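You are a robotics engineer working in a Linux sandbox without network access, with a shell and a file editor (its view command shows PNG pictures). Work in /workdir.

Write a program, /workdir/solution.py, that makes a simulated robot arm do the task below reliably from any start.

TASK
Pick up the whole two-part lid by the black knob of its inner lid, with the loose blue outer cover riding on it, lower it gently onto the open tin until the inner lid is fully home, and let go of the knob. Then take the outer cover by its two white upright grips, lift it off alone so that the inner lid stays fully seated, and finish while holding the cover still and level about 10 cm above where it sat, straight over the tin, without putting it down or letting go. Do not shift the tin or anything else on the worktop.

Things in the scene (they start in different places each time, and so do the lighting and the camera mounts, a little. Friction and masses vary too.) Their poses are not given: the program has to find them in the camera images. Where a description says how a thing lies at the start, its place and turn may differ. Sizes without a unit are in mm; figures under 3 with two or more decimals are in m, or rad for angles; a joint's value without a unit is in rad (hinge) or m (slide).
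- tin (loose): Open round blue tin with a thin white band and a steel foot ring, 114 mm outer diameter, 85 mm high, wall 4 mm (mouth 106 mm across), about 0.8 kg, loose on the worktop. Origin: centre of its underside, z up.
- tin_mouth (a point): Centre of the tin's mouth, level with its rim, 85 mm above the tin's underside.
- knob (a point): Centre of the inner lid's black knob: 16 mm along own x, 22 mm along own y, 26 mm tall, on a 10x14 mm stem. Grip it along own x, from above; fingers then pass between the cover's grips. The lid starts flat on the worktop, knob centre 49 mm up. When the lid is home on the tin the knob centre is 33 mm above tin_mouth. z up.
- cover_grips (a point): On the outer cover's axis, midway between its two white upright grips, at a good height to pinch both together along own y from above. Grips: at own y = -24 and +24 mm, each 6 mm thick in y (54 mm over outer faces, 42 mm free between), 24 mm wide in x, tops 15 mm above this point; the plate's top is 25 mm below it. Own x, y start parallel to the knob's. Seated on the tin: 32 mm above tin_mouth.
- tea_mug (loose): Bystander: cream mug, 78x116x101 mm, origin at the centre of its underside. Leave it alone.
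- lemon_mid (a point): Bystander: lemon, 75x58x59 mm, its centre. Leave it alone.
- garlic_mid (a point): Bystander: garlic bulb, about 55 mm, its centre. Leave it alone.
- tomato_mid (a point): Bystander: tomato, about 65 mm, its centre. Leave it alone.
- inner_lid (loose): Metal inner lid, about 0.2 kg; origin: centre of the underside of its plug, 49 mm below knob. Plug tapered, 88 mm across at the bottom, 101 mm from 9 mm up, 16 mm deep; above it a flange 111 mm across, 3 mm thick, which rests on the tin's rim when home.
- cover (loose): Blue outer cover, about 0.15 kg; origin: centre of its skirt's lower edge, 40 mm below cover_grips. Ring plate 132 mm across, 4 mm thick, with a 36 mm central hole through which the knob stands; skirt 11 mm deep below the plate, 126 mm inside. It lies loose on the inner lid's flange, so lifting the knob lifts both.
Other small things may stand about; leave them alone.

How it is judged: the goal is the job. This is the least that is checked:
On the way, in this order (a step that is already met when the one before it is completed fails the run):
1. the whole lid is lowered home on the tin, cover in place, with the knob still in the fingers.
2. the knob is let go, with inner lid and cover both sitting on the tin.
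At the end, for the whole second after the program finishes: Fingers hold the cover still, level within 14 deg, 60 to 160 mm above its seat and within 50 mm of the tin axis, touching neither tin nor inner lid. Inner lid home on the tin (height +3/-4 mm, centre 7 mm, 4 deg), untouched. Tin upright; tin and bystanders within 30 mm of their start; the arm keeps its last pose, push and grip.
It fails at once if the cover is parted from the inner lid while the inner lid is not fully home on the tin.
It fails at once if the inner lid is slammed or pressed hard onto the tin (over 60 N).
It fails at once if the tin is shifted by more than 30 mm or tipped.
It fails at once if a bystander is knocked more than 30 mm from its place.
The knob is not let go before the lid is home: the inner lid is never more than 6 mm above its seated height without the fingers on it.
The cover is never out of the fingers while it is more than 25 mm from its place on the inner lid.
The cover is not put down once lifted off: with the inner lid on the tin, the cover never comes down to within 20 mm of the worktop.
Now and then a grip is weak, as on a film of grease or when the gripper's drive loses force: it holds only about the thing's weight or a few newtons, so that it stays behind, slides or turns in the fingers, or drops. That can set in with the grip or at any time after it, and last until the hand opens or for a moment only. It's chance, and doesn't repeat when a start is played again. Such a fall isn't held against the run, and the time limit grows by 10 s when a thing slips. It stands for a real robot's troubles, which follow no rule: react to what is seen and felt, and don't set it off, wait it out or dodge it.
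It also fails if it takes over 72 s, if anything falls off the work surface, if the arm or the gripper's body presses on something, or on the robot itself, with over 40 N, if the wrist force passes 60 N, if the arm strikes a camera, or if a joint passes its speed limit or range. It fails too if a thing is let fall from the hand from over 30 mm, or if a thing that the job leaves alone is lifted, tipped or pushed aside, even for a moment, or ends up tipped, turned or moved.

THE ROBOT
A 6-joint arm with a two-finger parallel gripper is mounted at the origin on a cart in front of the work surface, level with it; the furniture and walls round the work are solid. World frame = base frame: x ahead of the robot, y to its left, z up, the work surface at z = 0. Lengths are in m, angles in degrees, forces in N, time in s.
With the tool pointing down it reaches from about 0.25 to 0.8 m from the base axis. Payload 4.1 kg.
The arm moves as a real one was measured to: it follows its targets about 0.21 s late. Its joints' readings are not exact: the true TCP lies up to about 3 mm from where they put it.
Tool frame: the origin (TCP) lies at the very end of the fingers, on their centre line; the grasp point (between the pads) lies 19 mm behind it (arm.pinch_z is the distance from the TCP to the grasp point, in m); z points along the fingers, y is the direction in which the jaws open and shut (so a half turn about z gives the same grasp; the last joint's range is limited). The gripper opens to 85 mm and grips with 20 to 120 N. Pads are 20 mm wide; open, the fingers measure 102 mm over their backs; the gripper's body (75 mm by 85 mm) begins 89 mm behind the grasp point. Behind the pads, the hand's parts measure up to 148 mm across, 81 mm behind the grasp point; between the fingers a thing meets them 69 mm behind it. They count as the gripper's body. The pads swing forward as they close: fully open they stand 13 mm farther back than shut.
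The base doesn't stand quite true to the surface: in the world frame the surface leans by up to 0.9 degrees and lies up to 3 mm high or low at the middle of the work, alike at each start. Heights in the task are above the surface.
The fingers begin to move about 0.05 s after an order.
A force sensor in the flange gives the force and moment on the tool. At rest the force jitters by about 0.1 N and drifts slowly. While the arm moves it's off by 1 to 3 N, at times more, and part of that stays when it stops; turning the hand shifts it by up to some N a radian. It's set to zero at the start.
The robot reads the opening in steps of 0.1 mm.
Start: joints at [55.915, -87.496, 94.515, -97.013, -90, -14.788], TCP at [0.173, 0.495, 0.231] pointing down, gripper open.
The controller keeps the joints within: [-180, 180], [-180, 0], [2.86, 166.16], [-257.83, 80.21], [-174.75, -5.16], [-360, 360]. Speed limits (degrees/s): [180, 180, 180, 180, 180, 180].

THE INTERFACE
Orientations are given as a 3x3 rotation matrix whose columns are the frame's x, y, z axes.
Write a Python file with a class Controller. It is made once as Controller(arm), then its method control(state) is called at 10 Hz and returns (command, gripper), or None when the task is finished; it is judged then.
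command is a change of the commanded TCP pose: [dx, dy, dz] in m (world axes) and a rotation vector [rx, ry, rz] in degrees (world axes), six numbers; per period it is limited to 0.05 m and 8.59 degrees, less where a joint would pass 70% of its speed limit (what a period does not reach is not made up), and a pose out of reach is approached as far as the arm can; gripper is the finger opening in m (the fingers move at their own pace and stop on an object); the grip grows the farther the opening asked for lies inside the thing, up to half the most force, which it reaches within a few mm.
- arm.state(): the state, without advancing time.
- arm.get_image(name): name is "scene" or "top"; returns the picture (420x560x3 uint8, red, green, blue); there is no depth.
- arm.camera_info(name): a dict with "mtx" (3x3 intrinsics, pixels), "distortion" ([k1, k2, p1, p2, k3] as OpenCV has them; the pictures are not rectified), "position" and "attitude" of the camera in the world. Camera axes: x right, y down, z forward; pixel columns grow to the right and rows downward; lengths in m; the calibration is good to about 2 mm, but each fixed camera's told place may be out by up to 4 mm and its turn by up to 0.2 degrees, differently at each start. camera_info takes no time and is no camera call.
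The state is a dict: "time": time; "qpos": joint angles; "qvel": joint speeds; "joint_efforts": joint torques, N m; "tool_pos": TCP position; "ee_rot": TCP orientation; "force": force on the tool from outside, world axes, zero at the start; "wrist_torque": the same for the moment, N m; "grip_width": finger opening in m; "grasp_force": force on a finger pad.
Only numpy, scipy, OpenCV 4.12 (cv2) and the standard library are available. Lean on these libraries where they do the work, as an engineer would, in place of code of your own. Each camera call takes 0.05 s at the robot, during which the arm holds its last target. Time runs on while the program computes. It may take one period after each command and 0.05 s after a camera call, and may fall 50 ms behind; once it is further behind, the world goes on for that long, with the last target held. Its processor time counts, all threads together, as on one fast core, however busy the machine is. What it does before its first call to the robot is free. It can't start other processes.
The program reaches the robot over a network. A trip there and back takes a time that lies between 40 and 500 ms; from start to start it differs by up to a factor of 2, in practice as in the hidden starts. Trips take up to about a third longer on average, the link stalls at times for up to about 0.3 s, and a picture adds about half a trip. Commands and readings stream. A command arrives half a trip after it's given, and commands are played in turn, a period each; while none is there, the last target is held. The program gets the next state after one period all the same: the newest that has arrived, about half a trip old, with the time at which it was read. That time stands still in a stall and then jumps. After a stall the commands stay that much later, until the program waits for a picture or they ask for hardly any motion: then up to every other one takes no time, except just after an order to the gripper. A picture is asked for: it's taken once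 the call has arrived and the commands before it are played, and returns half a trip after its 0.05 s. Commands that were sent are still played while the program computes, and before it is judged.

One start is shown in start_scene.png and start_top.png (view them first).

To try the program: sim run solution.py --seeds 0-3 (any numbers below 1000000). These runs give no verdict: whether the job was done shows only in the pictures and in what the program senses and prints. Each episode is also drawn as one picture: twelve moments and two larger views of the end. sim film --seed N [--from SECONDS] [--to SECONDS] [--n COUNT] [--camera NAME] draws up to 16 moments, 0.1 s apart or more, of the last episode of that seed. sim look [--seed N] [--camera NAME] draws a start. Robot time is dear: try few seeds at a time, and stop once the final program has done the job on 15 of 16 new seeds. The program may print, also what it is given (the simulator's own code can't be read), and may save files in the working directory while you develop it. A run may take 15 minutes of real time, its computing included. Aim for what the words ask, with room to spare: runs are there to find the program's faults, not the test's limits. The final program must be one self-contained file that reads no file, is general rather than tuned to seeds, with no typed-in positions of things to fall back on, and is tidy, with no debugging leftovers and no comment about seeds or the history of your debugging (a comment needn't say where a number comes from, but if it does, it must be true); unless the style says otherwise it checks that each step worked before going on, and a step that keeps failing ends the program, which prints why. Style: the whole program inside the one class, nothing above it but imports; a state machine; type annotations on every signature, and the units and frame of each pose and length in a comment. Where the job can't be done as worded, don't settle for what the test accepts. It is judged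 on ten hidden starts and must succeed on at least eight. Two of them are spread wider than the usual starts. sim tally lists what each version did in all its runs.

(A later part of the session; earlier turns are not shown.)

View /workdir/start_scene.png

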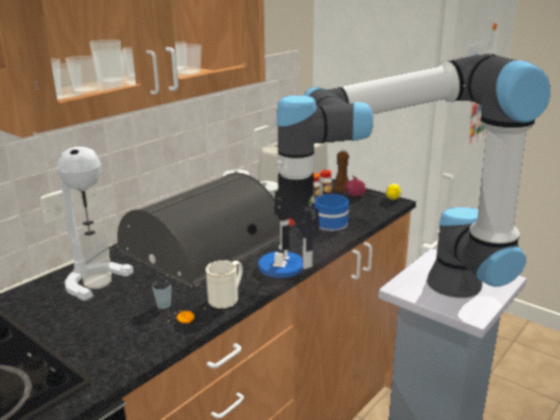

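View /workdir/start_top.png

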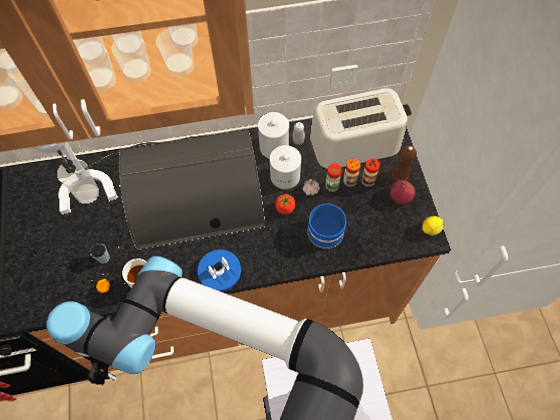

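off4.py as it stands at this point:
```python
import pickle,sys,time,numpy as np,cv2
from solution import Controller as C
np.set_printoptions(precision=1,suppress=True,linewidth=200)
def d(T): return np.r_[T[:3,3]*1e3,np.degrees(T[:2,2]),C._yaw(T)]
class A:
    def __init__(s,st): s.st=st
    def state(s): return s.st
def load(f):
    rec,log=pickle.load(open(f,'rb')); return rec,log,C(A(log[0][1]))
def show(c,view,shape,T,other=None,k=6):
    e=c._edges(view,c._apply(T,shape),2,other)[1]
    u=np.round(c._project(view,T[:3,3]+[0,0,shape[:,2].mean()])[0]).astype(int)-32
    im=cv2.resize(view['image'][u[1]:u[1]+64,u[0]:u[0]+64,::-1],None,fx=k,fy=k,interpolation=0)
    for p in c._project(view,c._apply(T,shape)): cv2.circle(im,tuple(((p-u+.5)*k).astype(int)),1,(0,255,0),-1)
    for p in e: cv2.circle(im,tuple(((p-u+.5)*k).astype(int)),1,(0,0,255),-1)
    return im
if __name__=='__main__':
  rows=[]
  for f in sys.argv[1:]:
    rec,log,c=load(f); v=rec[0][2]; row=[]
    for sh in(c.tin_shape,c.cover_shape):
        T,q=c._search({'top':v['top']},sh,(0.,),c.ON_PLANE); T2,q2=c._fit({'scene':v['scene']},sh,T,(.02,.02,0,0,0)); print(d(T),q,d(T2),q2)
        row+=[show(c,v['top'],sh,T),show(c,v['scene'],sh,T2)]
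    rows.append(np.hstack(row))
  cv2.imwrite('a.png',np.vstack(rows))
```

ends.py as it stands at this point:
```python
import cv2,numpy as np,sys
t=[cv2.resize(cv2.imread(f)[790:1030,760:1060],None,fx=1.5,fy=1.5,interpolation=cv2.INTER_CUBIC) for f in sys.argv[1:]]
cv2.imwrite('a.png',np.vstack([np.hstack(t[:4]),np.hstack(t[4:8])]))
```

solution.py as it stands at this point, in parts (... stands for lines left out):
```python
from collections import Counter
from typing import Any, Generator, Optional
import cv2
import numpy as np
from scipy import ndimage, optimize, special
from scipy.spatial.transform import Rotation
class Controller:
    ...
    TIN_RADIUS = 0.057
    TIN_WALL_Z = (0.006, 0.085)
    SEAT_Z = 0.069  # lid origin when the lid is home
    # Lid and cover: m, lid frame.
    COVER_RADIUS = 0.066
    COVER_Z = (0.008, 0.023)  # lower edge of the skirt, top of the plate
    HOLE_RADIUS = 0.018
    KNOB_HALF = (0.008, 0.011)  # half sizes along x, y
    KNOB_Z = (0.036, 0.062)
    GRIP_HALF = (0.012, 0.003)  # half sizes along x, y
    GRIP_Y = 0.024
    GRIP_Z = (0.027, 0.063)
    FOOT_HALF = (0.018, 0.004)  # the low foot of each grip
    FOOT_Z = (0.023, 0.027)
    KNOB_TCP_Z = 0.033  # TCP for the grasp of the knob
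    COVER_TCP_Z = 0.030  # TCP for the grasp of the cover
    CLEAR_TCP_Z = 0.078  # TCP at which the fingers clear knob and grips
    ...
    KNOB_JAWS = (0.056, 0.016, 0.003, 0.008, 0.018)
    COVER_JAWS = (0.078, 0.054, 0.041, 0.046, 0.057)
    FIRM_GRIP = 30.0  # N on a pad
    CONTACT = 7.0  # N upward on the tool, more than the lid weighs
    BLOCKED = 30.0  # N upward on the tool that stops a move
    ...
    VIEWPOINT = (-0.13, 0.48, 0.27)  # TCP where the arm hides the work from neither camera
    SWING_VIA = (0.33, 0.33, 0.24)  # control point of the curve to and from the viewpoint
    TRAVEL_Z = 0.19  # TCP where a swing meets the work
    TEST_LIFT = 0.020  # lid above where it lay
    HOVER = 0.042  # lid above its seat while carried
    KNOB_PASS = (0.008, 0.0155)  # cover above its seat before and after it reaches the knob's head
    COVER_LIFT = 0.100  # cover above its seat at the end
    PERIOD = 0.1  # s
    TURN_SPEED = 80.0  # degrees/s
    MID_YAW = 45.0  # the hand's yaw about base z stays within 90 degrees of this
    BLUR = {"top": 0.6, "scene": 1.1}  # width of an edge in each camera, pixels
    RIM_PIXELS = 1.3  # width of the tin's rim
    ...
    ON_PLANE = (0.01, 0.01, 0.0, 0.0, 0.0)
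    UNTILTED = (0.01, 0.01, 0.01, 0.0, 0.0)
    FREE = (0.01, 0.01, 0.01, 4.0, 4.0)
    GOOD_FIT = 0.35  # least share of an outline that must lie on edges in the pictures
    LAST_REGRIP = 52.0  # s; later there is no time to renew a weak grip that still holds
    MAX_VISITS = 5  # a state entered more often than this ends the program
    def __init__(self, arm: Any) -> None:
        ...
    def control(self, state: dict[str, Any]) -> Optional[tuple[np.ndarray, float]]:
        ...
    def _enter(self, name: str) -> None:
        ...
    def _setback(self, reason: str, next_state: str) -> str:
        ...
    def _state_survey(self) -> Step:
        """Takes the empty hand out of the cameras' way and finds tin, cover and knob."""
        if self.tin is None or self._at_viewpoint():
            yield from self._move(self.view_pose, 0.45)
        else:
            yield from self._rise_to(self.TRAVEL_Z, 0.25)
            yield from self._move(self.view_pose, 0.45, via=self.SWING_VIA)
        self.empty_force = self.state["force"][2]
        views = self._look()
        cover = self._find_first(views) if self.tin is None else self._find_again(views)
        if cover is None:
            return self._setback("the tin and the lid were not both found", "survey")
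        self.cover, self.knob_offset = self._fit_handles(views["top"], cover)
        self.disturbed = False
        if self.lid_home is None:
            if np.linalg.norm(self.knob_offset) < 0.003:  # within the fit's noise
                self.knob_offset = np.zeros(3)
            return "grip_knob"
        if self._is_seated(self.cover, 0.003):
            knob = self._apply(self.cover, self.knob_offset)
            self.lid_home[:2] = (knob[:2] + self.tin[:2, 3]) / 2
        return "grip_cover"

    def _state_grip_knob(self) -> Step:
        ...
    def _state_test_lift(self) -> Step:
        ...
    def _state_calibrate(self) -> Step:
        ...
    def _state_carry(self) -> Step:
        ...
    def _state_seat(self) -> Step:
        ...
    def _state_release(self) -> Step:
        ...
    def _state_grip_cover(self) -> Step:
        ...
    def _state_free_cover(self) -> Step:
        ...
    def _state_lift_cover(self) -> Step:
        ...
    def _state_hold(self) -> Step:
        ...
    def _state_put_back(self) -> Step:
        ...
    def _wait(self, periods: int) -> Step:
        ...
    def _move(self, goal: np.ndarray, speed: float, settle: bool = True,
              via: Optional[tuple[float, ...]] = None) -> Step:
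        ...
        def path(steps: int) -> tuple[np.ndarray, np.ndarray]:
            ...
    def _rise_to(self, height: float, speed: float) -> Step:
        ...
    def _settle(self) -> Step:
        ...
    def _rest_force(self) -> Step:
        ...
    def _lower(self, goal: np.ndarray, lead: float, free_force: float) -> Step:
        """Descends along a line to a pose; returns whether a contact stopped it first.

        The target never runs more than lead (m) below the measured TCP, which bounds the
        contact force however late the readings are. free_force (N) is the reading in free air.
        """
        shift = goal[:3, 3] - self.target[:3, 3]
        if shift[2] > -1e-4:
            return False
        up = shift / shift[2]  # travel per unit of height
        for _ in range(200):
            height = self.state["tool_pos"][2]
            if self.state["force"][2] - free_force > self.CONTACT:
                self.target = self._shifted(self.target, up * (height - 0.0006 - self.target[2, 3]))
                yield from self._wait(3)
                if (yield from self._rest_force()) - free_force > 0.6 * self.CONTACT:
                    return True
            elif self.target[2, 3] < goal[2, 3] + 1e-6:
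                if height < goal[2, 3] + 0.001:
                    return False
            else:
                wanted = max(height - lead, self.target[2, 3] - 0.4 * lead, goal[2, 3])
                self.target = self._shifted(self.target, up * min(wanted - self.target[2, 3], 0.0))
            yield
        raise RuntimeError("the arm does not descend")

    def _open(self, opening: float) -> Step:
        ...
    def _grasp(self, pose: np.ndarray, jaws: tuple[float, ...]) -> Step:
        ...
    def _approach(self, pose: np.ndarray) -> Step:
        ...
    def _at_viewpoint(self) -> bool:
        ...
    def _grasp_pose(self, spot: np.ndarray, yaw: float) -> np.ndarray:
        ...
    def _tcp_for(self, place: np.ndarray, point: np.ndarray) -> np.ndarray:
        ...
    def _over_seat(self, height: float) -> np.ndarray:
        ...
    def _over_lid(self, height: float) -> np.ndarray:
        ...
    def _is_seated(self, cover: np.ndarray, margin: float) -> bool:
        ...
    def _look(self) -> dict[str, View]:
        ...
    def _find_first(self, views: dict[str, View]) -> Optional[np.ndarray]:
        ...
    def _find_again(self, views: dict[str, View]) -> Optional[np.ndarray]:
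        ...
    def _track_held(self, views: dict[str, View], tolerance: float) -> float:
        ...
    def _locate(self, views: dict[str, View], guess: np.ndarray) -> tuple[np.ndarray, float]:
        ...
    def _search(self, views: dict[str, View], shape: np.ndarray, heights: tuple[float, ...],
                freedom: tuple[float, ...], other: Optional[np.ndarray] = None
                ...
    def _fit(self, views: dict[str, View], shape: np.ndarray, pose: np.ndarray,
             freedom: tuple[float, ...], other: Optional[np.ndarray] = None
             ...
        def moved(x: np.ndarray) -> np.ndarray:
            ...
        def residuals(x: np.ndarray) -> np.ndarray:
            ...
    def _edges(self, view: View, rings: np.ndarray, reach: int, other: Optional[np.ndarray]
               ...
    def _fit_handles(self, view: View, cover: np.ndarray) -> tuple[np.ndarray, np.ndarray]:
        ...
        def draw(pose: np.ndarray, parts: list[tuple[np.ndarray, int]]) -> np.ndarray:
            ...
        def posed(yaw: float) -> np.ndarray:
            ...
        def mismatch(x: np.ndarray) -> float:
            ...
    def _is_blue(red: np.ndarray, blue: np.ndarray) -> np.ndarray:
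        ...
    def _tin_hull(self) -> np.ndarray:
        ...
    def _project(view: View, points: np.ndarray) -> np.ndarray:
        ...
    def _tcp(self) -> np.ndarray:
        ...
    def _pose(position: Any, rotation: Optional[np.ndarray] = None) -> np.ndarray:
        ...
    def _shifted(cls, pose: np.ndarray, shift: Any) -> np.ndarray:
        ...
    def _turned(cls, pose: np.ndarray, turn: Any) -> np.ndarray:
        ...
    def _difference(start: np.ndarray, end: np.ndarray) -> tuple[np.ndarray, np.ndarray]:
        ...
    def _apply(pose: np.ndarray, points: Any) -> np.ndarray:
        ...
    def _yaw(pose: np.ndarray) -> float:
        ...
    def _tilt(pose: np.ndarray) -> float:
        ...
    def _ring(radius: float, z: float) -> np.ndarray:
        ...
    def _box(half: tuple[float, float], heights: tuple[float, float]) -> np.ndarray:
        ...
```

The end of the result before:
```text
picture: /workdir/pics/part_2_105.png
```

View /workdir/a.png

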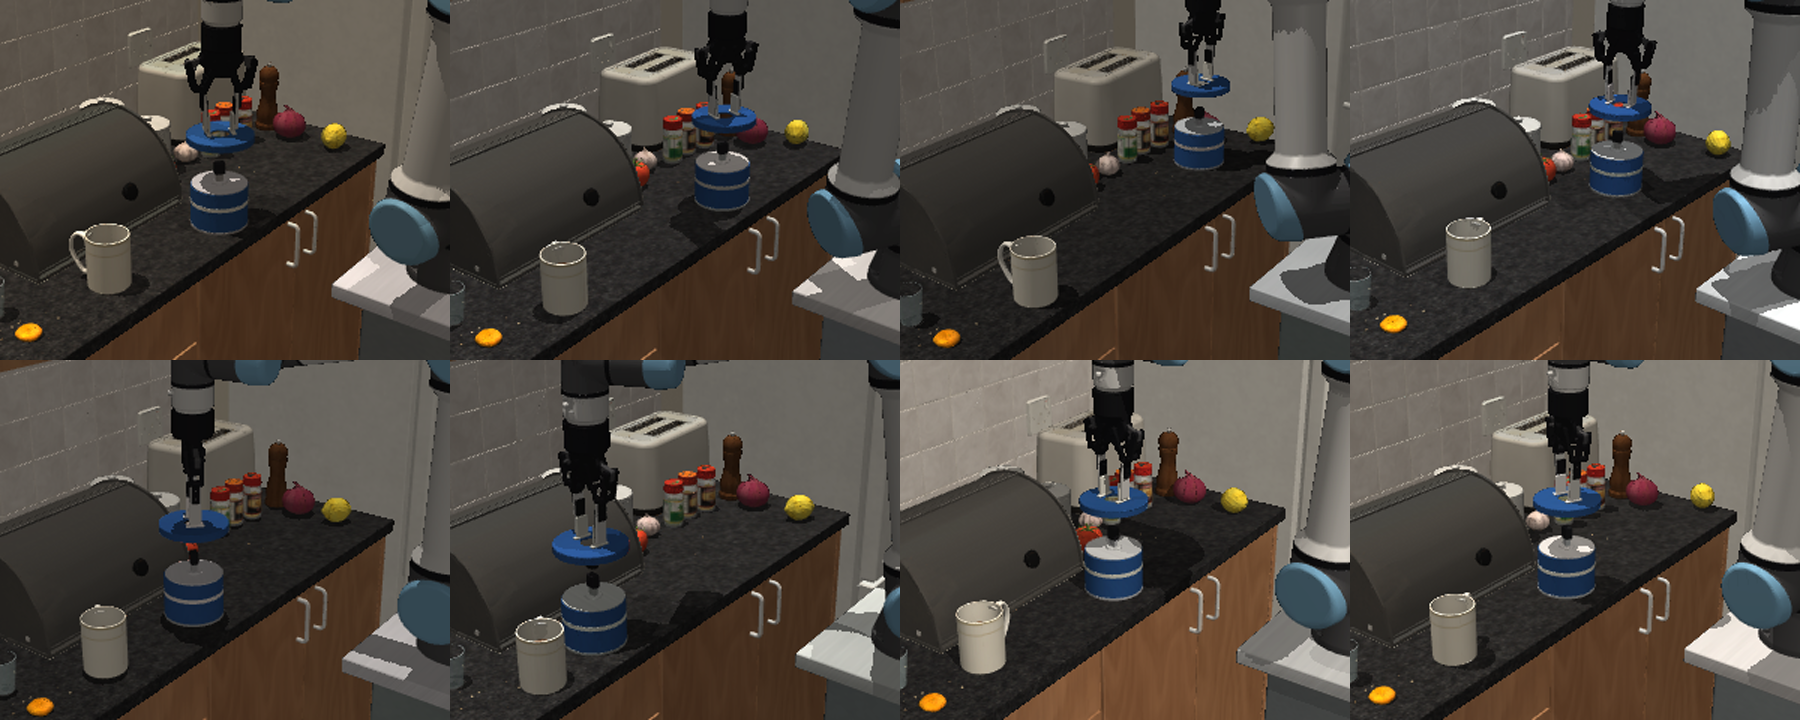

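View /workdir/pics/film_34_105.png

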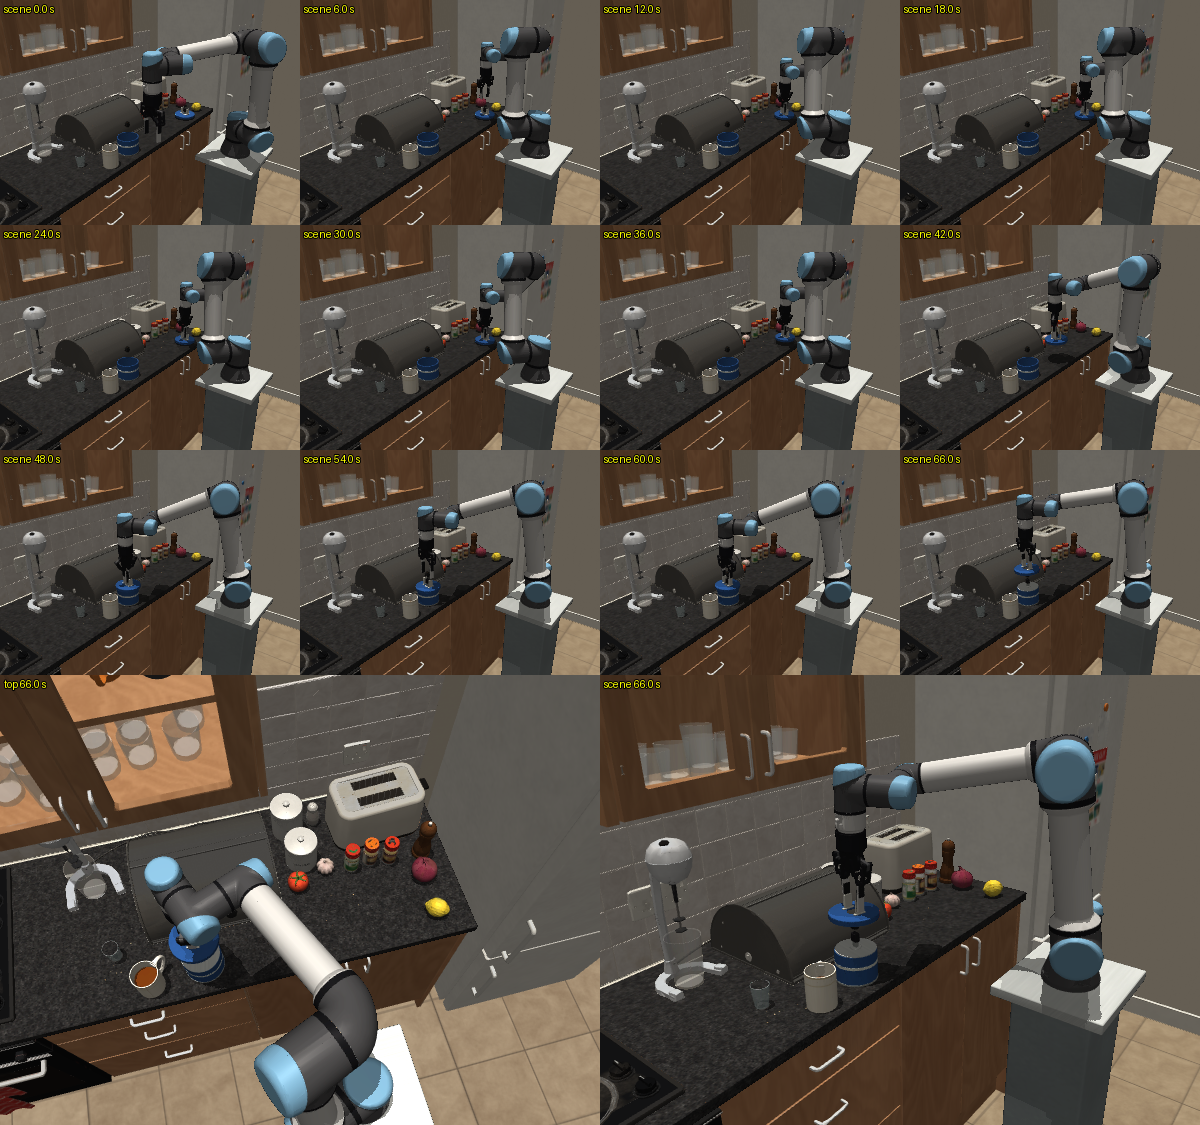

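```bash
cd /workdir; sim film --seed 105 --from 11 --to 41 --n 16 --camera top; cp pics/part_*_105.png /tmp/; sim run dev.py --seeds 105; ls -t pics | head
```

```text
picture: /workdir/pics/part_3_105.png
seed 105: ran (43.16 s, 0.6 s of it while the program computed)
  peaks (forces smoothed over 0.04 s; joint_speed as a share of its limit): {'wrist_N': 11.52, 'joint_speed': 0.43}
  printed:
    >survey 0.0 w85.4 g0 
    >grip_knob 1.6 w85.0 g0 (array([ 456.1, -227.3,    0. ,    0. ,    0. ,   78.8]), array([461.6, 337.3]), array([ 0.5, -3.8,  0. ]))
    >test_lift 11.5 w13.3 g59 
    >calibrate 13.1 w13.2 g59 
           [ 1.   3.7 -1. ] 0.65 | [ 1.   3.3 -0.6  0.   0.9] 0.66 | [ 1.5  4.9 -1.6] 0.58 | [ 1.5  4.4 -0.6 -0.6  1.4] 0.63
    >carry 15.8 w13.2 g59 (array([-3.1,  1.1, 33. ]), array([-1.9, -6.6,  0. ]), np.float64(4.3))
    >seat 21.0 w13.2 g59 
           [ 3.  -0.4 -2.2] 0.51 | [ 3.  -0.4 -1.4  1.6 -0.5] 0.54 | [ 3.  -0.4 12.8] 0.51 | [ 3.  -0.3 13.6  1.6 -0.5] 0.55 | [ 3.4 -0.6 -1.9] 0.50 | [ 3.2 -0.3 -0.9  1.6 -1. ] 0.53
    >release 27.4 w13.2 g60 (array([-3.3,  0.2, 69.3,  0. ,  0. , 78.8]), np.float64(6.404015124737756))
           [ 3.3 -0.5 -2. ] 0.55 | [ 3.1 -0.4 -1.2  1.3 -0.5] 0.58
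    >grip_cover 29.2 w56.0 g0 [458.4 332.4  69.3   0.    0.   78.8]
    >free_cover 36.2 w51.6 g61 
    >lift_cover 38.6 w51.5 g63 -2.893580575515721
    >hold 40.3 w51.5 g63 
           [ 2.9 -0.8 -1.8] 0.60 | [-0.5 -0.   3.4  4.9 -4.9] 0.53 | [ 2.9 -0.8 -1.9] 0.62 | [-0.5  0.   3.2  4.8 -5. ] 0.54 | [ 2.9 -0.8 -1.9] 0.62 | [-0.5  0.   3.2  4.8 -5. ] 0.54 | [ 2.9 -0.8 13.1] 0.61 | [ 2.8 -0.6 12.6  1.1 -0.3] 0.62
    >done 41.8 w51.5 g63 
    Done at 41.8 s: lid home, cover held above the tin.
    file 147929
seed 105 drawn, picture: /workdir/pics/film_35_105.png
1 run
film_35_105.png
part_3_105.png
part_2_105.png
film_34_107.png
film_34_106.png
film_34_105.png
film_34_104.png
film_34_103.png
film_34_102.png
film_34_101.png
```

View /workdir/pics/part_3_105.png

```bash
cd /workdir; cat > off10.py <<'E'
exec(open('off3.py').read().split('ims=[]')[0].split("\n",1)[1])
from off4 import *
import glob,os
ims=[]
for f in sorted(glob.glob('data/r*'),key=os.path.getmtime)[::-1]:
    rec,log,c=load(f); v=rec[0][2]
    cv,q=c._search({'top':v['top']},c.cover_shape,(0.,),c.ON_PLANE); T,k=c._fit_handles(v['top'],cv)
    h=[r[4] for r in rec if r[0]=='seat']
    print(f,d(T)[[0,1,5]],'knob',k[:2]*1e3,'world',(T[:3,:3]@k)[:2]*1e3,'knob x by hand',np.linalg.inv(h[0])[0,3]*1e3 if h else None)
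    H(c,v['top'],cv,'rgb',ims)
cv2.imwrite('a.png',cv2.resize(np.vstack([np.hstack(ims[:2]),np.hstack(ims[2:4])]).clip(0,255).astype(np.uint8)[...,::-1],None,fx=11,fy=11,interpolation=0))
rec,log,c=load('data/r147929.pkl')
L=[l for l in log if l[0]=='seat']
for s,st,T,w in L[28::2]: print('%.1f'%(st['tool_pos'][2]*1e3),st['force']-L[12][1]['force'],(st['wrist_torque']-L[12][1]['wrist_torque'])*100)
E
python off10.py
```

View /workdir/a.png

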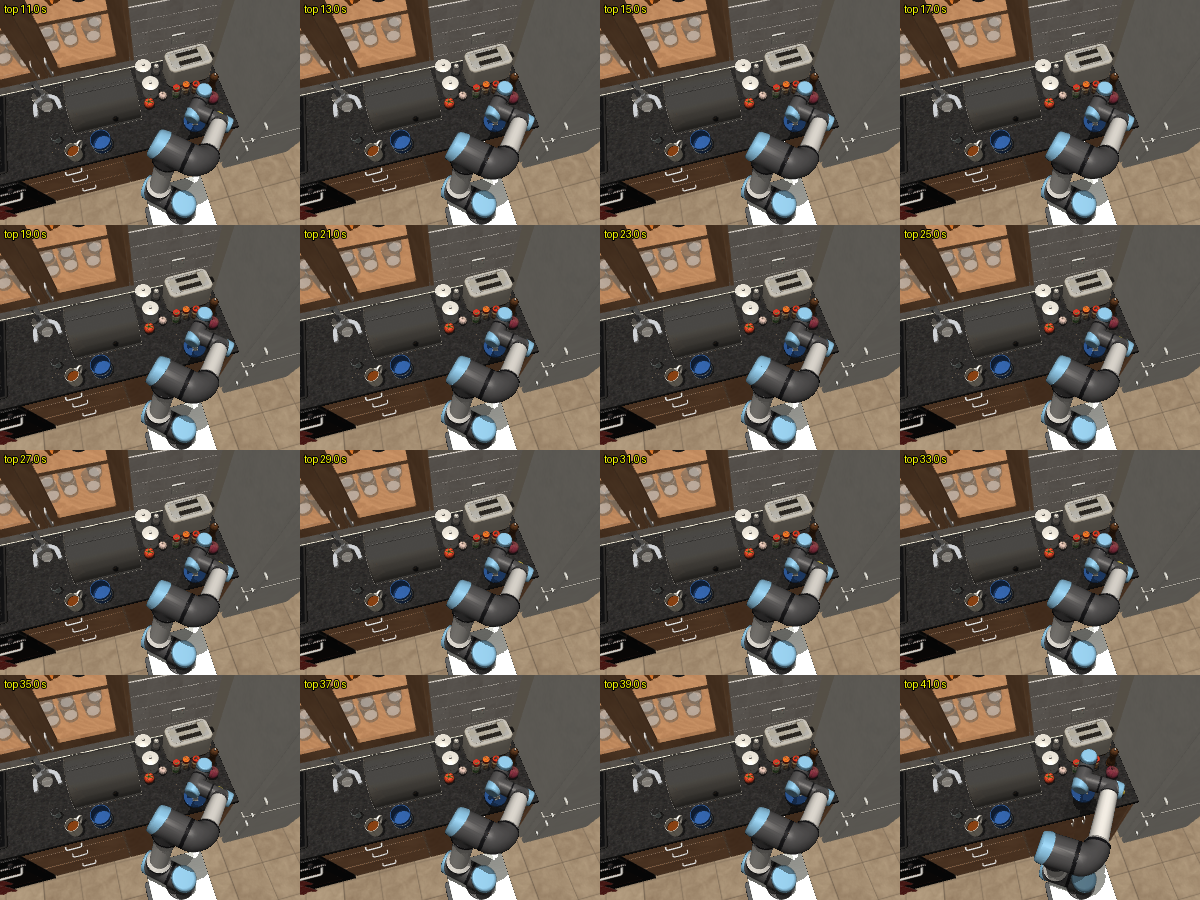

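```text
data/r147929.pkl [ 456.1 -227.3   78.8] knob [ 0.5 -3.8] world [ 3.8 -0.3] knob x by hand 1.1134276642826053
data/r155819.pkl [ 497.9 -212.5   33.7] knob [0.6 1.9] world [-0.6  1.9] knob x by hand -0.6825204454669017
data/r131590.pkl [449.1 182.8  94.7] knob [0.  1.4] world [-1.4 -0.1] knob x by hand -0.2102935048314442
data/r161154.pkl [489.6  37.1  57. ] knob [-0.5 -1.6] world [ 1.  -1.3] knob x by hand -0.03202851622232717
data/r158654.pkl [ 509.6 -122.7  120.5] knob [ 0.6 -0.1] world [-0.2  0.6] knob x by hand -0.004475270992375605
data/r144937.pkl [ 503.  -240.    91.7] knob [0.7 0.1] world [-0.1  0.7] knob x by hand 0.35946115073271107
data/r133073.pkl [439.  131.  133.7] knob [1.1 0.7] world [-1.3  0.3] knob x by hand -0.789356489728033
data/r148780.pkl [495.8 163.6 154.9] knob [-0.5 -1.1] world [0.9 0.8] knob x by hand -2.12853940322339
data/r131616.pkl [ 484.9 -243.2   17.1] knob [0.4 0.6] world [0.2 0.7] knob x by hand -0.20545263129700767
data/r157437.pkl [ 540.6 -235.8   69.1] knob [0.9 0.9] world [-0.5  1.1] knob x by hand 0.6196231265545638
data/r148493.pkl [446.5 179.3   5.6] knob [-0.3 -0.4] world [-0.3 -0.4] knob x by hand 0.9024032708763344
119.1 [-0.  -0.2 -0.1] [ 1.3  0.4 -0.7]
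117.3 [-0.1 -0.7 -0.3] [ 1.7  0.5 -1.9]
115.3 [-0.4 -0.3 -0.2] [ 2.3 -0.1 -1.5]
113.4 [-0.3  0.1 -0.4] [ 1.5  0.3 -0.4]
111.6 [-0.6 -0.1 -0.3] [ 2.5  1.2 -1.6]
109.8 [ 0.2 -0.7  1.2] [-13.2 -34.2  -1. ]
107.9 [ 1.2 -0.7  0.6] [-25.6 -76.2  -1.8]
106.3 [ 1.3 -0.7  0.6] [-26.  -75.7  -2.9]
105.1 [ 1.6 -1.3  0.6] [-25.9 -74.3  -2.6]
104.5 [ 1.6 -1.1  0.6] [-26.4 -74.9  -1.4]
103.7 [ 1.5 -1.3  0.2] [-28.5 -75.6  -1.4]
103.0 [ 1.8 -1.1  0.2] [-27.8 -77.4  -1.2]
102.4 [ 0.5 -2.2  5.8] [-58.  -15.6   2.1]
102.3 [-1.9 -3.2 14.1] [-87.3  58.3   2.8]
102.3 [-0.8 -2.2 10.9] [-69.7  23.7   3.4]
102.3 [-0.4 -2.  10.2] [-61.7   8.6   3.6]
102.3 [-0.2 -1.9  9.7] [-60.2   5.3   4.4]
```

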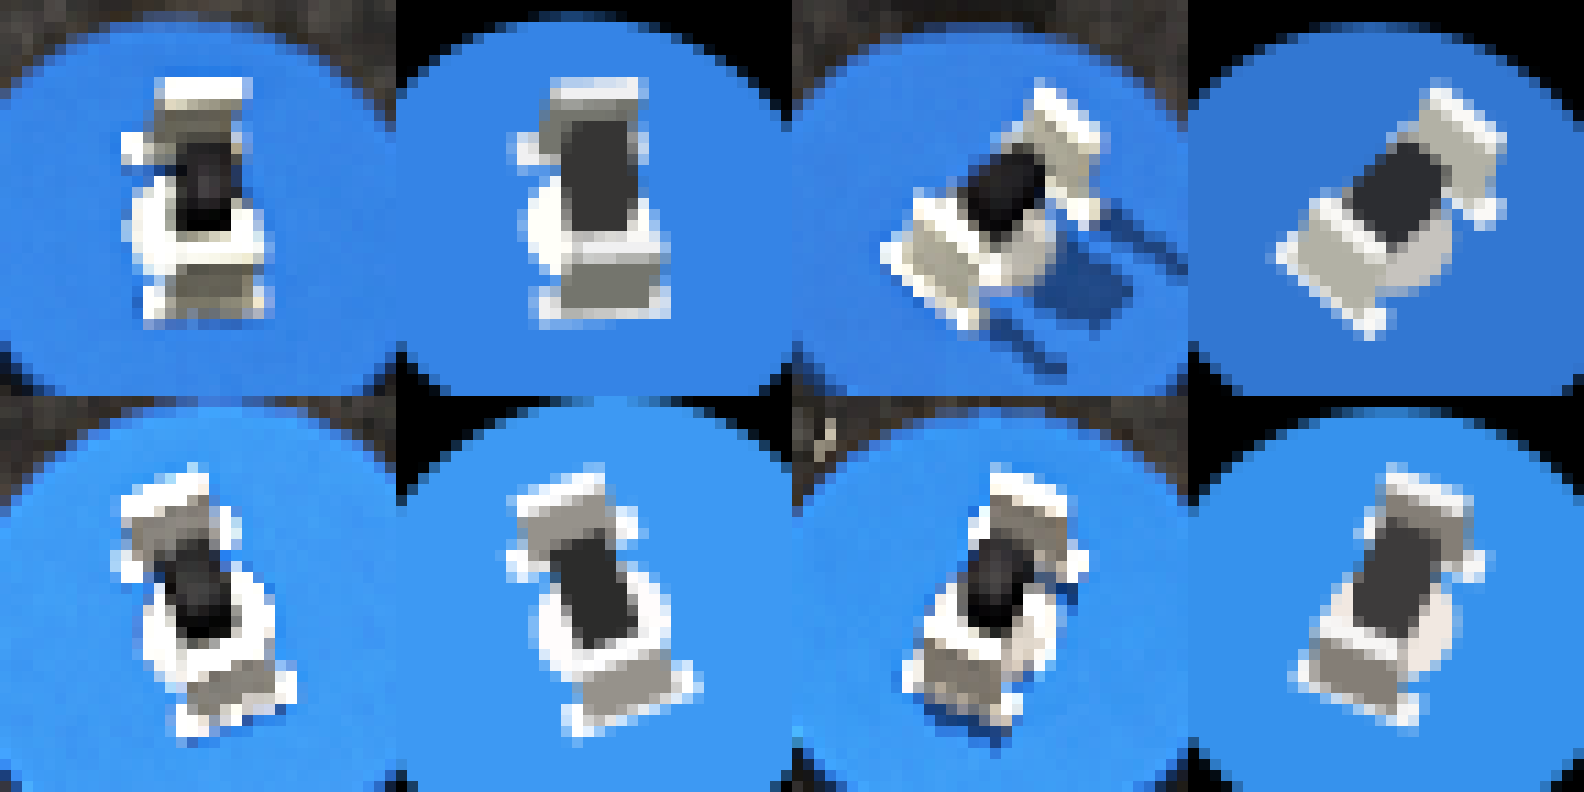

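```bash
cd /workdir; python - <<'E'
from off4 import *
import glob
R=[load(f) for f in glob.glob('data/r*')]
P=[c._search({'top':rec[0][2]['top']},c.cover_shape,(0.,),c.ON_PLANE)[0] for rec,log,c in R]
for half,z in (((.008,.011),(.036,.062)),((.007,.010),(.037,.061)),((.0065,.0095),(.038,.060)),((.007,.009),(.036,.060)),((.006,.009),(.036,.060))):
    C.KNOB_HALF=half; C.KNOB_Z=z
    K=np.array([c._fit_handles(rec[0][2]['top'],T)[1][:2] for (rec,log,c),T in zip(R,P)])*1e3
    print(half,z,np.linalg.norm(K,axis=1),np.sqrt((K**2).mean(0)))
E
```

```text
(0.008, 0.011) (0.036, 0.062) [0.7 0.6 1.2 1.4 2.  1.7 3.8 1.4 0.5 0.7 1.2] [0.6 1.5]
(0.007, 0.01) (0.037, 0.061) [1.6 0.6 0.3 1.5 0.7 1.1 2.2 1.3 0.7 1.2 1. ] [0.6 1.1]
(0.0065, 0.0095) (0.038, 0.06) [0.9 0.7 0.4 2.  0.7 0.4 1.4 1.  0.4 1.2 2.4] [0.6 1.1]
(0.007, 0.009) (0.036, 0.06) [0.7 0.8 0.2 1.4 0.9 0.3 1.5 0.7 0.6 1.3 3. ] [0.5 1.2]
(0.006, 0.009) (0.036, 0.06) [0.4 0.4 0.3 1.7 1.4 0.4 1.7 1.3 0.7 1.7 2. ] [0.5 1.1]
```

```bash
cd /workdir; python - <<'E'
s=open('solution.py').read()
def rep(a,b):
    global s
    assert s.count(a)==1,a
    s=s.replace(a,b)
rep("KNOB_HALF = (0.008, 0.011)  # half sizes along x, y\n    KNOB_Z = (0.036, 0.062)","KNOB_HALF = (0.007, 0.010)  # half sizes along x, y, less 1 mm for its rounded look\n    KNOB_Z = (0.037, 0.061)")
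rep('''            if np.linalg.norm(self.knob_offset) < 0.003:  # within the fit's noise
''','''            # The fit is noisy, and a cover that nothing has jolted is likely to be centred.
            if np.linalg.norm(self.knob_offset) < (0.003 if self.calibrated else 0.005):
''')
rep('''        for _ in range(200):
''','''        bumped = False
        for _ in range(150):
''')
rep('''                if (yield from self._rest_force()) - free_force > 0.6 * self.CONTACT:
                    return True
''','''                # A contact lasts at rest or, if the fingers slide, comes again; noise does neither.
                if (yield from self._rest_force()) - free_force > 0.6 * self.CONTACT or bumped:
                    return True
                bumped = True
''')
rep("if height < goal[2, 3] + 0.001:","if height < goal[2, 3] + 0.0015:")
open('solution.py','w').write(s)
E
awk 'length>100' solution.py
cat > wrap2.txt <<'E'
INJECT=[]
Mid=Controller
class Controller(Mid):
    def control(s,st):
        r=super().control(st)
        if r and s.visits['grip_knob']==1 and s.cur in('test_lift','calibrate','put_back') and r[1]<.01:
            if s.cur=='put_back': print('%.1f %.1f f%.1f g%.1f'%(st['time'],st['tool_pos'][2]*1e3,st['force'][2],st['grasp_force']),end='; ')
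            return r[0],.0156
        return r
E
cat solution.py wrap.txt wrap2.txt > dev.py; sim run dev.py --seeds 105
```

```text
seed 105: ran (50.6 s, 0.57 s of it while the program computed)
  peaks (forces smoothed over 0.04 s; joint_speed as a share of its limit): {'wrist_N': 12.46, 'joint_speed': 0.43}
  printed:
    >survey 0.0 w85.4 g0 
    >grip_knob 1.6 w85.0 g0 (array([ 456.1, -227.3,    0. ,    0. ,    0. ,   78.6]), array([461.6, 337.3]), array([0., 0., 0.]))
    >test_lift 11.6 w13.3 g59 
    13.2 s: the grip on the knob is weak; next: put_back
    >put_back 13.2 w15.6 g8 
    13.2 52.7 f-4.3 g7.7; 13.3 52.7 f-4.2 g7.7; 13.4 52.7 f-4.5 g7.7; 13.5 52.7 f-4.4 g7.7; 13.6 52.7 f-4.2 g7.7; 13.7 52.7 f-4.3 g7.7; 13.8 52.7 f-4.2 g7.7; 13.9 52.4 f-4.0 g7.7; 14.0 51.5 f-3.7 g7.7; 14.1 50.6 f-3.5 g7.7; 14.2 49.8 f-3.2 g7.7; 14.3 49.1 f-3.5 g7.7; 14.4 48.3 f-3.3 g7.7; 14.5 47.6 f-3.4 g7.7; 14.6 46.7 f-3.3 g7.7; 14.7 46.1 f-3.0 g7.7; 14.8 45.2 f-3.1 g7.7; 14.9 44.5 f-3.1 g7.7; 15.0 43.7 f-3.0 g7.7; 15.1 43.0 f-3.4 g7.7; 15.2 42.2 f-3.2 g7.7; 15.3 41.4 f-3.0 g7.7; 15.4 40.7 f-3.2 g7.7; 15.5 39.9 f-3.5 g7.7; 15.6 39.1 f-3.5 g7.7; 15.7 38.4 f-3.1 g7.7; 15.8 37.6 f-3.1 g7.7; 15.9 36.9 f-3.2 g7.7; 16.0 36.0 f-3.2 g7.7; 16.1 35.3 f-2.8 g7.7; 16.2 34.6 f-3.0 g7.7;        [ 1.3  2.9 -0.8] 0.61 | [ 1.3  3.  -0.9 -0.2 -0.1] 0.61
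    >grip_knob 16.8 w56.0 g0 (array([ 455.8, -227.1,    0. ,    0. ,   -0. ,   78.6]), array([461.6, 337.3]), array([0., 0., 0.]))
    >test_lift 19.2 w13.3 g59 
    >calibrate 20.6 w13.2 g59 
           [ 1.3  3.2 -0.6] 0.62 | [ 1.3  2.8 -0.2 -0.2  0.9] 0.65 | [ 2.2  5.2 -1.5] 0.62 | [ 2.1  4.7 -0.6 -0.2  1.4] 0.65
    >carry 23.3 w13.2 g59 (array([ 1.3,  1.2, 33. ]), array([-1.8, -6.6,  0. ]), np.float64(4.5))
    >seat 28.6 w13.2 g59 
           [ 2.8 -0.3 -1.7] 0.51 | [ 2.8 -0.1 -0.8  1.5 -0.8] 0.55 | [ 2.8 -0.3 13.3] 0.51 | [ 2.7 -0.  14.2  1.5 -0.9] 0.55 | [ 3.1 -0.3 -1.9] 0.50 | [ 2.7  0.  -0.8  1.2 -0.9] 0.55
    >release 35.0 w13.2 g60 (array([ 0. ,  0. , 69.2,  0. ,  0. , 78.6]), np.float64(8.783714939905998))
           [ 2.5 -0.2 -1.7] 0.57 | [ 2.3 -0.  -0.8  1.2 -0.6] 0.59
    >grip_cover 36.8 w56.0 g0 [461.8 332.3  69.2   0.    0.   78.6]
    >free_cover 43.6 w51.6 g62 
    >lift_cover 46.0 w51.5 g63 -2.5234817524546376
    >hold 47.7 w51.5 g63 
           [ 3.2 -0.7 -1.9] 0.60 | [-0.3  0.1  3.4  4.9 -5. ] 0.54 | [ 3.1 -0.7 -1.9] 0.62 | [-0.3  0.2  3.2  4.8 -5.3] 0.53 | [ 3.1 -0.7 -1.9] 0.62 | [-0.3  0.2  3.2  4.8 -5.3] 0.53 | [ 3.1 -0.7 13.1] 0.62 | [ 3.1 -0.5 12.6  1.  -0.4] 0.61
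    >done 49.2 w51.5 g63 
    Done at 49.2 s: lid home, cover held above the tin.
    file 147929
seed 105 drawn, picture: /workdir/pics/film_36_105.png
1 run
```

```bash
cd /workdir; python - <<'E'
from off4 import *
import glob,os
for f in sorted(glob.glob('data/r*'),key=os.path.getmtime)[::-1][:6]:
    rec,log,c=load(f)
    L=[l[1] for l in log if l[0]=='seat']; z=np.array([s['tool_pos'][2] for s in L]); M=np.array([np.r_[s['force'][:2],s['wrist_torque'][:2]*100] for s in L])
    a=(z>z.min()+.011)&(z<z.min()+.02); b=(z>z.min()+.001)&(z<z.min()+.005)
    o=[]
    for s,st,v,tin,held in rec:
        if s=='seat':
            c.tin=tin; T=c._pose(st['tool_pos'],st['ee_rot'])@held
            o+=[(d(c._locate(v,T)[0])-d(T))[:3],(d(c._fit({'top':v['top']},c.cover_shape,T,c.ON_PLANE,c._tin_hull())[0])-d(T))[:2]]
        if s=='release':
            v0=rec[0][2]
            for k in v0: v0[k]['position']=v[k]['position']; v0[k]['anchors']=v[k]['anchors']
            hull=c._apply(c._shifted(tin,(0,0,.069)),c.cover_shape)
            o.append((d(c._fit(v,c.tin_shape,tin,c.ON_PLANE,hull)[0])-d(c._fit(v0,c.tin_shape,tin,c.ON_PLANE,hull)[0]))[:2])
    print(f,'rub',M[b].mean(0)-M[a].mean(0),*o)
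E
```

```text
data/r147929.pkl rub [-0.1  0.2 -1.8  1.3] [ 2.8 -0.3 -1.7] [ 1.8 -0.5] [ 3.1 -0.3 -1.9] [ 1.9 -0.6] [0.1 0.1]
data/r155819.pkl rub [  2.1   0.9  22.  -59.7] [-0.2 -0.5 -2.5] [-0.3 -0.6] [-0.8 -0.9 -2.2] [-0.9 -1.1] [-0.4 -0.2]
data/r131590.pkl rub [-0.4 -0.2 -1.2  1.4] [ 1.5 -0.6  0.5] [ 1.8 -0.7] [0.7 0.1 1.2] [ 1.7 -0.4] [-0.2  0. ]
data/r161154.pkl rub [ 0.2 -0.4  0.4 -0.4] [ 0.8 -1.1 -1. ] [ 0.4 -0.7] [ 1.6 -1.7 -2.9] [ 0.9 -1.2] [0.2 0.2]
data/r158654.pkl rub [ 0.1 -0.2 -0.  -0.6] [ 1.  -0.5 -2.9] [ 1.5 -0.4] [ 0.9 -0.7 -3.1] [ 0.4 -0.7] [-0.1  0.3]
data/r144937.pkl rub [ 0.2  0.1 -1.1  1.1] [ 0.3 -1.3 -1.2] [ 0.4 -1.3] [ 0.3 -1.2 -1.1] [ 0.2 -1.2] [0. 0.]
```

```bash
cd /workdir; python - <<'E'
import ast,re
s=open('solution.py').read(); t=ast.parse(s)
print([type(n).__name__ for n in t.body])
for n in ast.walk(t):
    if isinstance(n,ast.Lambda): print('lambda',n.lineno)
    if isinstance(n,ast.FunctionDef):
        if n.returns is None or any(a.annotation is None and a.arg not in('self','cls') for a in n.args.args): print('untyped',n.name)
        if s.count(n.name)<2 and not n.name.startswith('_state'): print('unused',n.name)
print([k for k in re.findall(r'^    ([A-Z_]+) =',s,re.M) if s.count(k)<2], len(s.splitlines()))
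E
sim run solution.py --seeds 200-207; python ends.py $(ls pics/film_*_20[0-7].png)
```

View /workdir/a.png

```text
['ImportFrom', 'ImportFrom', 'Import', 'Import', 'ImportFrom', 'ImportFrom', 'ClassDef']
unused __init__
[] 833
seed 200: ran (40.74 s, 0.53 s of it while the program computed)
  peaks (forces smoothed over 0.04 s; joint_speed as a share of its limit): {'wrist_N': 13.91, 'joint_speed': 0.55}
  printed:
    Done at 39.4 s: lid home, cover held above the tin.
seed 201: ran (42.61 s, 0.57 s of it while the program computed)
  peaks (forces smoothed over 0.04 s; joint_speed as a share of its limit): {'wrist_N': 11.77, 'joint_speed': 0.48}
  printed:
    Done at 41.2 s: lid home, cover held above the tin.
seed 202: ran (41.97 s, 0.51 s of it while the program computed)
  peaks (forces smoothed over 0.04 s; joint_speed as a share of its limit): {'wrist_N': 14.03, 'joint_speed': 0.43}
  printed:
    Done at 40.6 s: lid home, cover held above the tin.
seed 203: ran (44.72 s, 0.55 s of it while the program computed)
  peaks (forces smoothed over 0.04 s; joint_speed as a share of its limit): {'wrist_N': 11.89, 'joint_speed': 0.47}
  printed:
    36.1 s: the grip feels weak; closing again
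    Done at 43.4 s: lid home, cover held above the tin.
seed 204: ran (41.59 s, 0.71 s of it while the program computed)
  peaks (forces smoothed over 0.04 s; joint_speed as a share of its limit): {'wrist_N': 11.95, 'joint_speed': 0.43}
  printed:
    37.7 s: the cover moved in the fingers; next: lift_cover
    Done at 40.2 s: lid home, cover held above the tin.
seed 205: ran (41.98 s, 0.55 s of it while the program computed)
  peaks (forces smoothed over 0.04 s; joint_speed as a share of its limit): {'wrist_N': 14.28, 'joint_speed': 0.46}
  printed:
    Done at 40.6 s: lid home, cover held above the tin.
seed 206: ran (42.05 s, 0.6 s of it while the program computed)
  peaks (forces smoothed over 0.04 s; joint_speed as a share of its limit): {'wrist_N': 12.33, 'joint_speed': 0.43}
  printed:
    Done at 40.7 s: lid home, cover held above the tin.
seed 207: ran (40.57 s, 0.5 s of it while the program computed)
  peaks (forces smoothed over 0.04 s; joint_speed as a share of its limit): {'wrist_N': 12.7, 'joint_speed': 0.45}
  printed:
    Done at 39.2 s: lid home, cover held above the tin.
seed 200 drawn, picture: /workdir/pics/film_44_200.png
seed 201 drawn, picture: /workdir/pics/film_44_201.png
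seed 202 drawn, picture: /workdir/pics/film_44_202.png
seed 203 drawn, picture: /workdir/pics/film_44_203.png
seed 204 drawn, picture: /workdir/pics/film_44_204.png
seed 205 drawn, picture: /workdir/pics/film_44_205.png
seed 206 drawn, picture: /workdir/pics/film_44_206.png
seed 207 drawn, picture: /workdir/pics/film_44_207.png
8 run
```

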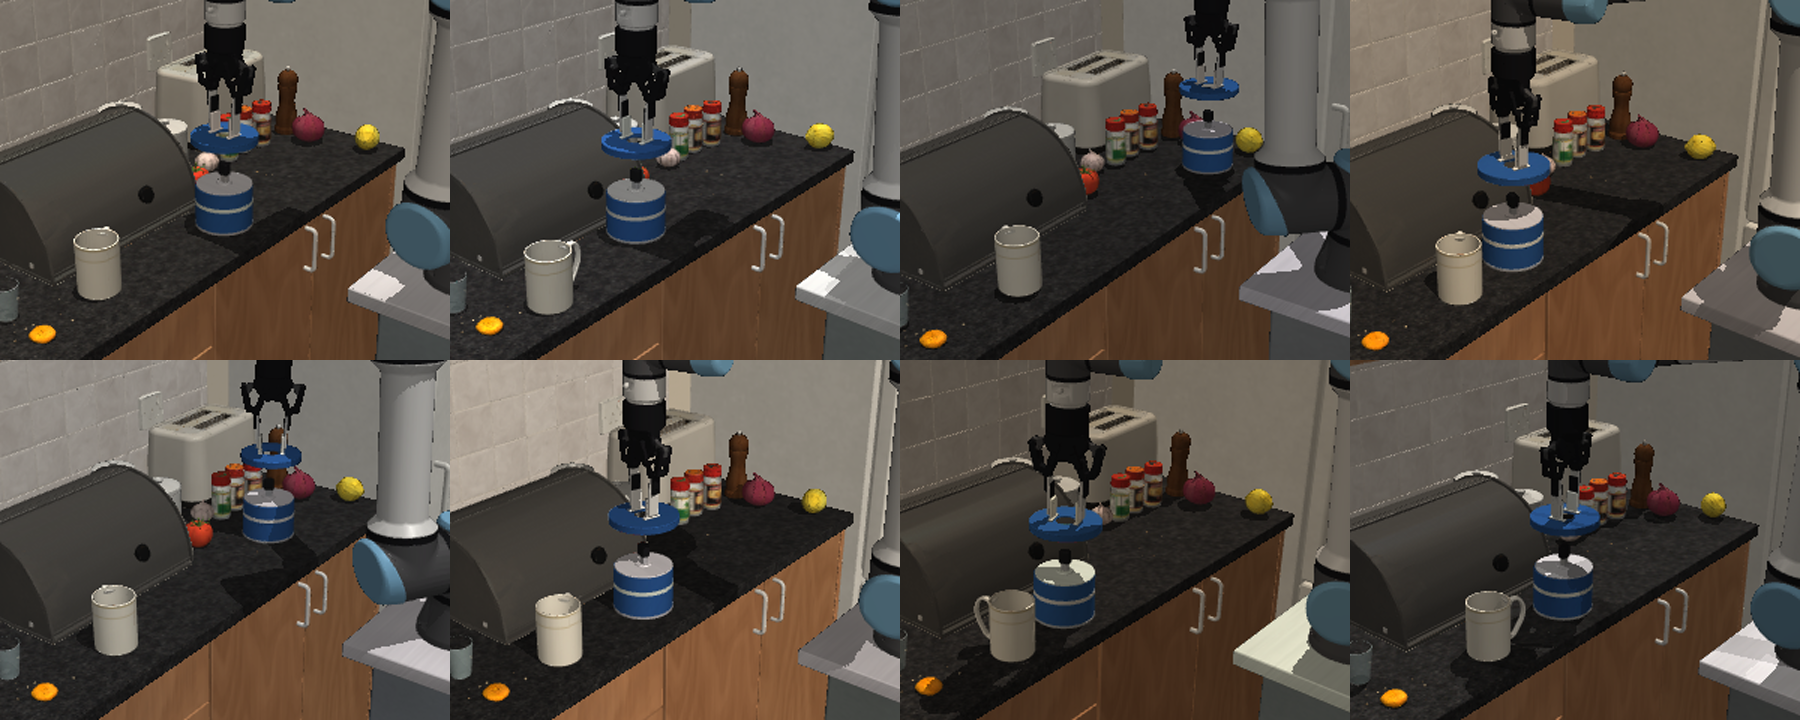

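```bash
cd /workdir; sim run solution.py --seeds 208-215; python ends.py $(ls pics/film_*_20[89].png pics/film_*_21[0-5].png); sim tally
```

View /workdir/a.png

```text
seed 208: ran (41.65 s, 0.57 s of it while the program computed)
  peaks (forces smoothed over 0.04 s; joint_speed as a share of its limit): {'wrist_N': 12.12, 'joint_speed': 0.55}
  printed:
    Done at 40.3 s: lid home, cover held above the tin.
seed 209: ran (40.2 s, 0.55 s of it while the program computed)
  peaks (forces smoothed over 0.04 s; joint_speed as a share of its limit): {'wrist_N': 12.38, 'joint_speed': 0.43}
  printed:
    Done at 38.9 s: lid home, cover held above the tin.
seed 210: ran (39.79 s, 0.59 s of it while the program computed)
  peaks (forces smoothed over 0.04 s; joint_speed as a share of its limit): {'wrist_N': 12.25, 'joint_speed': 0.58}
  printed:
    Done at 38.5 s: lid home, cover held above the tin.
seed 211: ran (40.95 s, 0.55 s of it while the program computed)
  peaks (forces smoothed over 0.04 s; joint_speed as a share of its limit): {'wrist_N': 11.99, 'joint_speed': 0.43}
  printed:
    Done at 39.6 s: lid home, cover held above the tin.
seed 212: ran (49.92 s, 0.47 s of it while the program computed)
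  peaks (forces smoothed over 0.04 s; joint_speed as a share of its limit): {'wrist_N': 11.23, 'joint_speed': 0.43}
  printed:
    11.9 s: the lid is not seen where it was held; next: put_back
    Done at 48.6 s: lid home, cover held above the tin.
seed 213: ran (39.53 s, 0.49 s of it while the program computed)
  peaks (forces smoothed over 0.04 s; joint_speed as a share of its limit): {'wrist_N': 12.18, 'joint_speed': 0.56}
  printed:
    Done at 38.2 s: lid home, cover held above the tin.
seed 214: ran (42.38 s, 0.51 s of it while the program computed)
  peaks (forces smoothed over 0.04 s; joint_speed as a share of its limit): {'wrist_N': 13.74, 'joint_speed': 0.55}
  printed:
    Done at 41.0 s: lid home, cover held above the tin.
seed 215: ran (42.9 s, 0.57 s of it while the program computed)
  peaks (forces smoothed over 0.04 s; joint_speed as a share of its limit): {'wrist_N': 12.3, 'joint_speed': 0.49}
  printed:
    Done at 41.5 s: lid home, cover held above the tin.
seed 208 drawn, picture: /workdir/pics/film_52_208.png
seed 209 drawn, picture: /workdir/pics/film_52_209.png
seed 210 drawn, picture: /workdir/pics/film_52_210.png
seed 211 drawn, picture: /workdir/pics/film_52_211.png
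seed 212 drawn, picture: /workdir/pics/film_52_212.png
seed 213 drawn, picture: /workdir/pics/film_52_213.png
seed 214 drawn, picture: /workdir/pics/film_52_214.png
seed 215 drawn, picture: /workdir/pics/film_52_215.png
8 run
versions 1-1: 2 runs
version 2, probe.py: 2 runs, on seeds 0-1; peak wrist force 23 N, highest fall 0 mm, largest shift of a thing to be left alone 0 mm
version 3, dev.py: 3 runs, on seeds 2-4; peak wrist force 12 N, highest fall 0 mm, largest shift of a thing to be left alone 0 mm
version 4, dev.py: 4 runs, on seeds 3-6; peak wrist force 14 N, highest fall 0 mm, largest shift of a thing to be left alone 1 mm
version 5, dev.py: 4 runs, on seeds 3-6; peak wrist force 29 N, highest fall 75 mm, largest shift of a thing to be left alone 6 mm
version 6, dev.py: 4 runs, on seeds 3-6; peak wrist force 61 N, highest fall 74 mm, largest shift of a thing to be left alone 15 mm
version 7, dev.py: 2 runs, on seeds 3,6; peak wrist force 14 N, highest fall 26 mm, largest shift of a thing to be left alone 5 mm
version 8, dev.py: 4 runs, on seeds 7-10; peak wrist force 14 N, highest fall 0 mm, largest shift of a thing to be left alone 0 mm
version 9, dev.py: 1 runs, on seeds 11; peak wrist force 13 N, highest fall 0 mm, largest shift of a thing to be left alone 1 mm
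version 10, solution.py: 8 runs, on seeds 100-107; peak wrist force 14 N, highest fall 0 mm, largest shift of a thing to be left alone 1 mm
version 11, dev.py: 1 runs, on seeds 105; peak wrist force 12 N, highest fall 0 mm, largest shift of a thing to be left alone 0 mm
version 12, dev.py: 1 runs, on seeds 105; peak wrist force 12 N, highest fall 0 mm, largest shift of a thing to be left alone 0 mm
version 13, solution.py as it stands: 16 runs, on seeds 200-215; peak wrist force 14 N, highest fall 0 mm, largest shift of a thing to be left alone 2 mm
```

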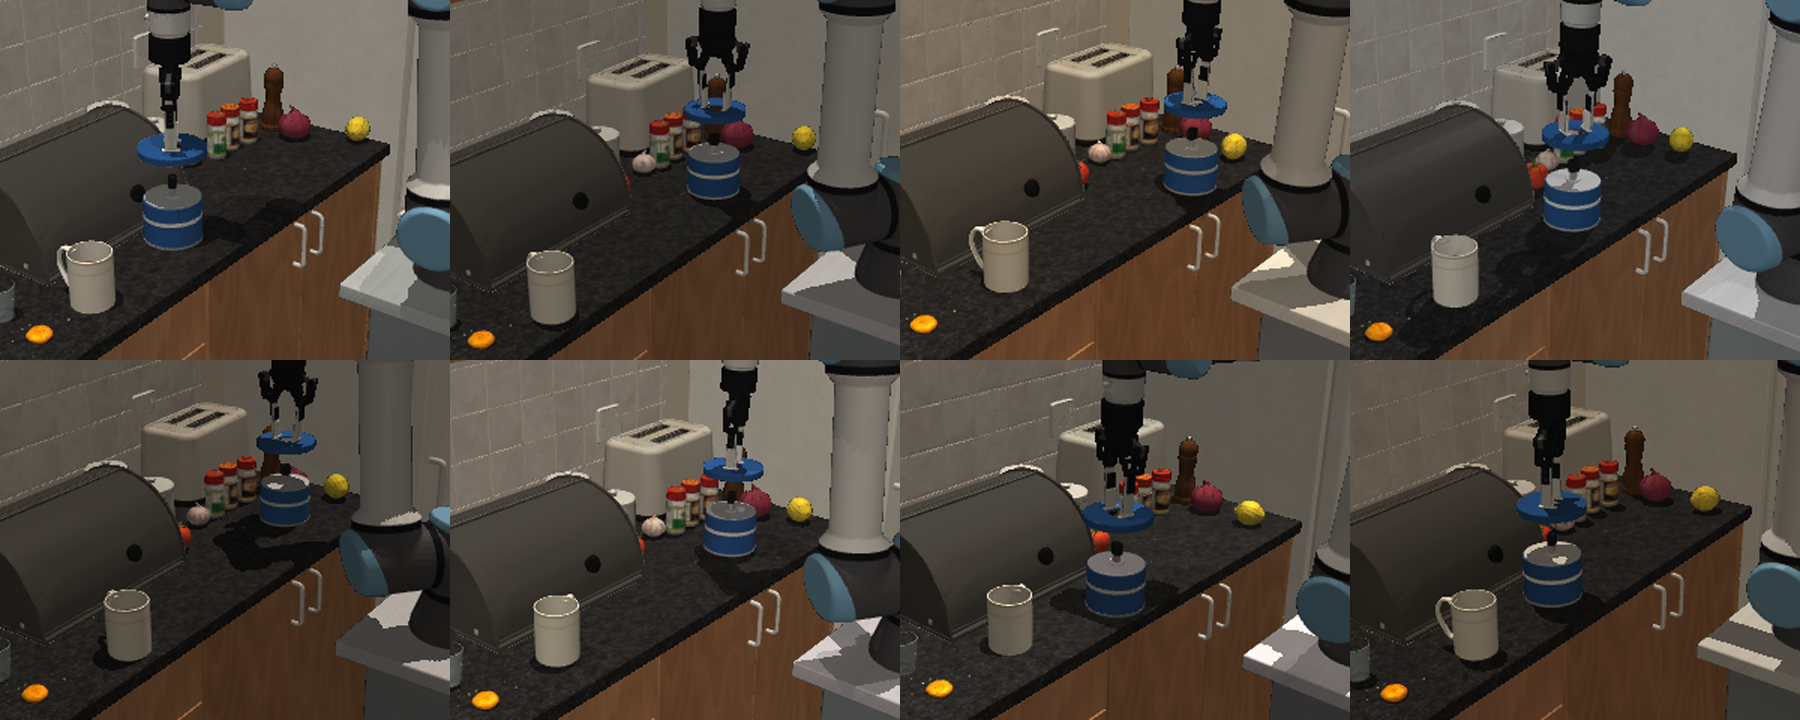

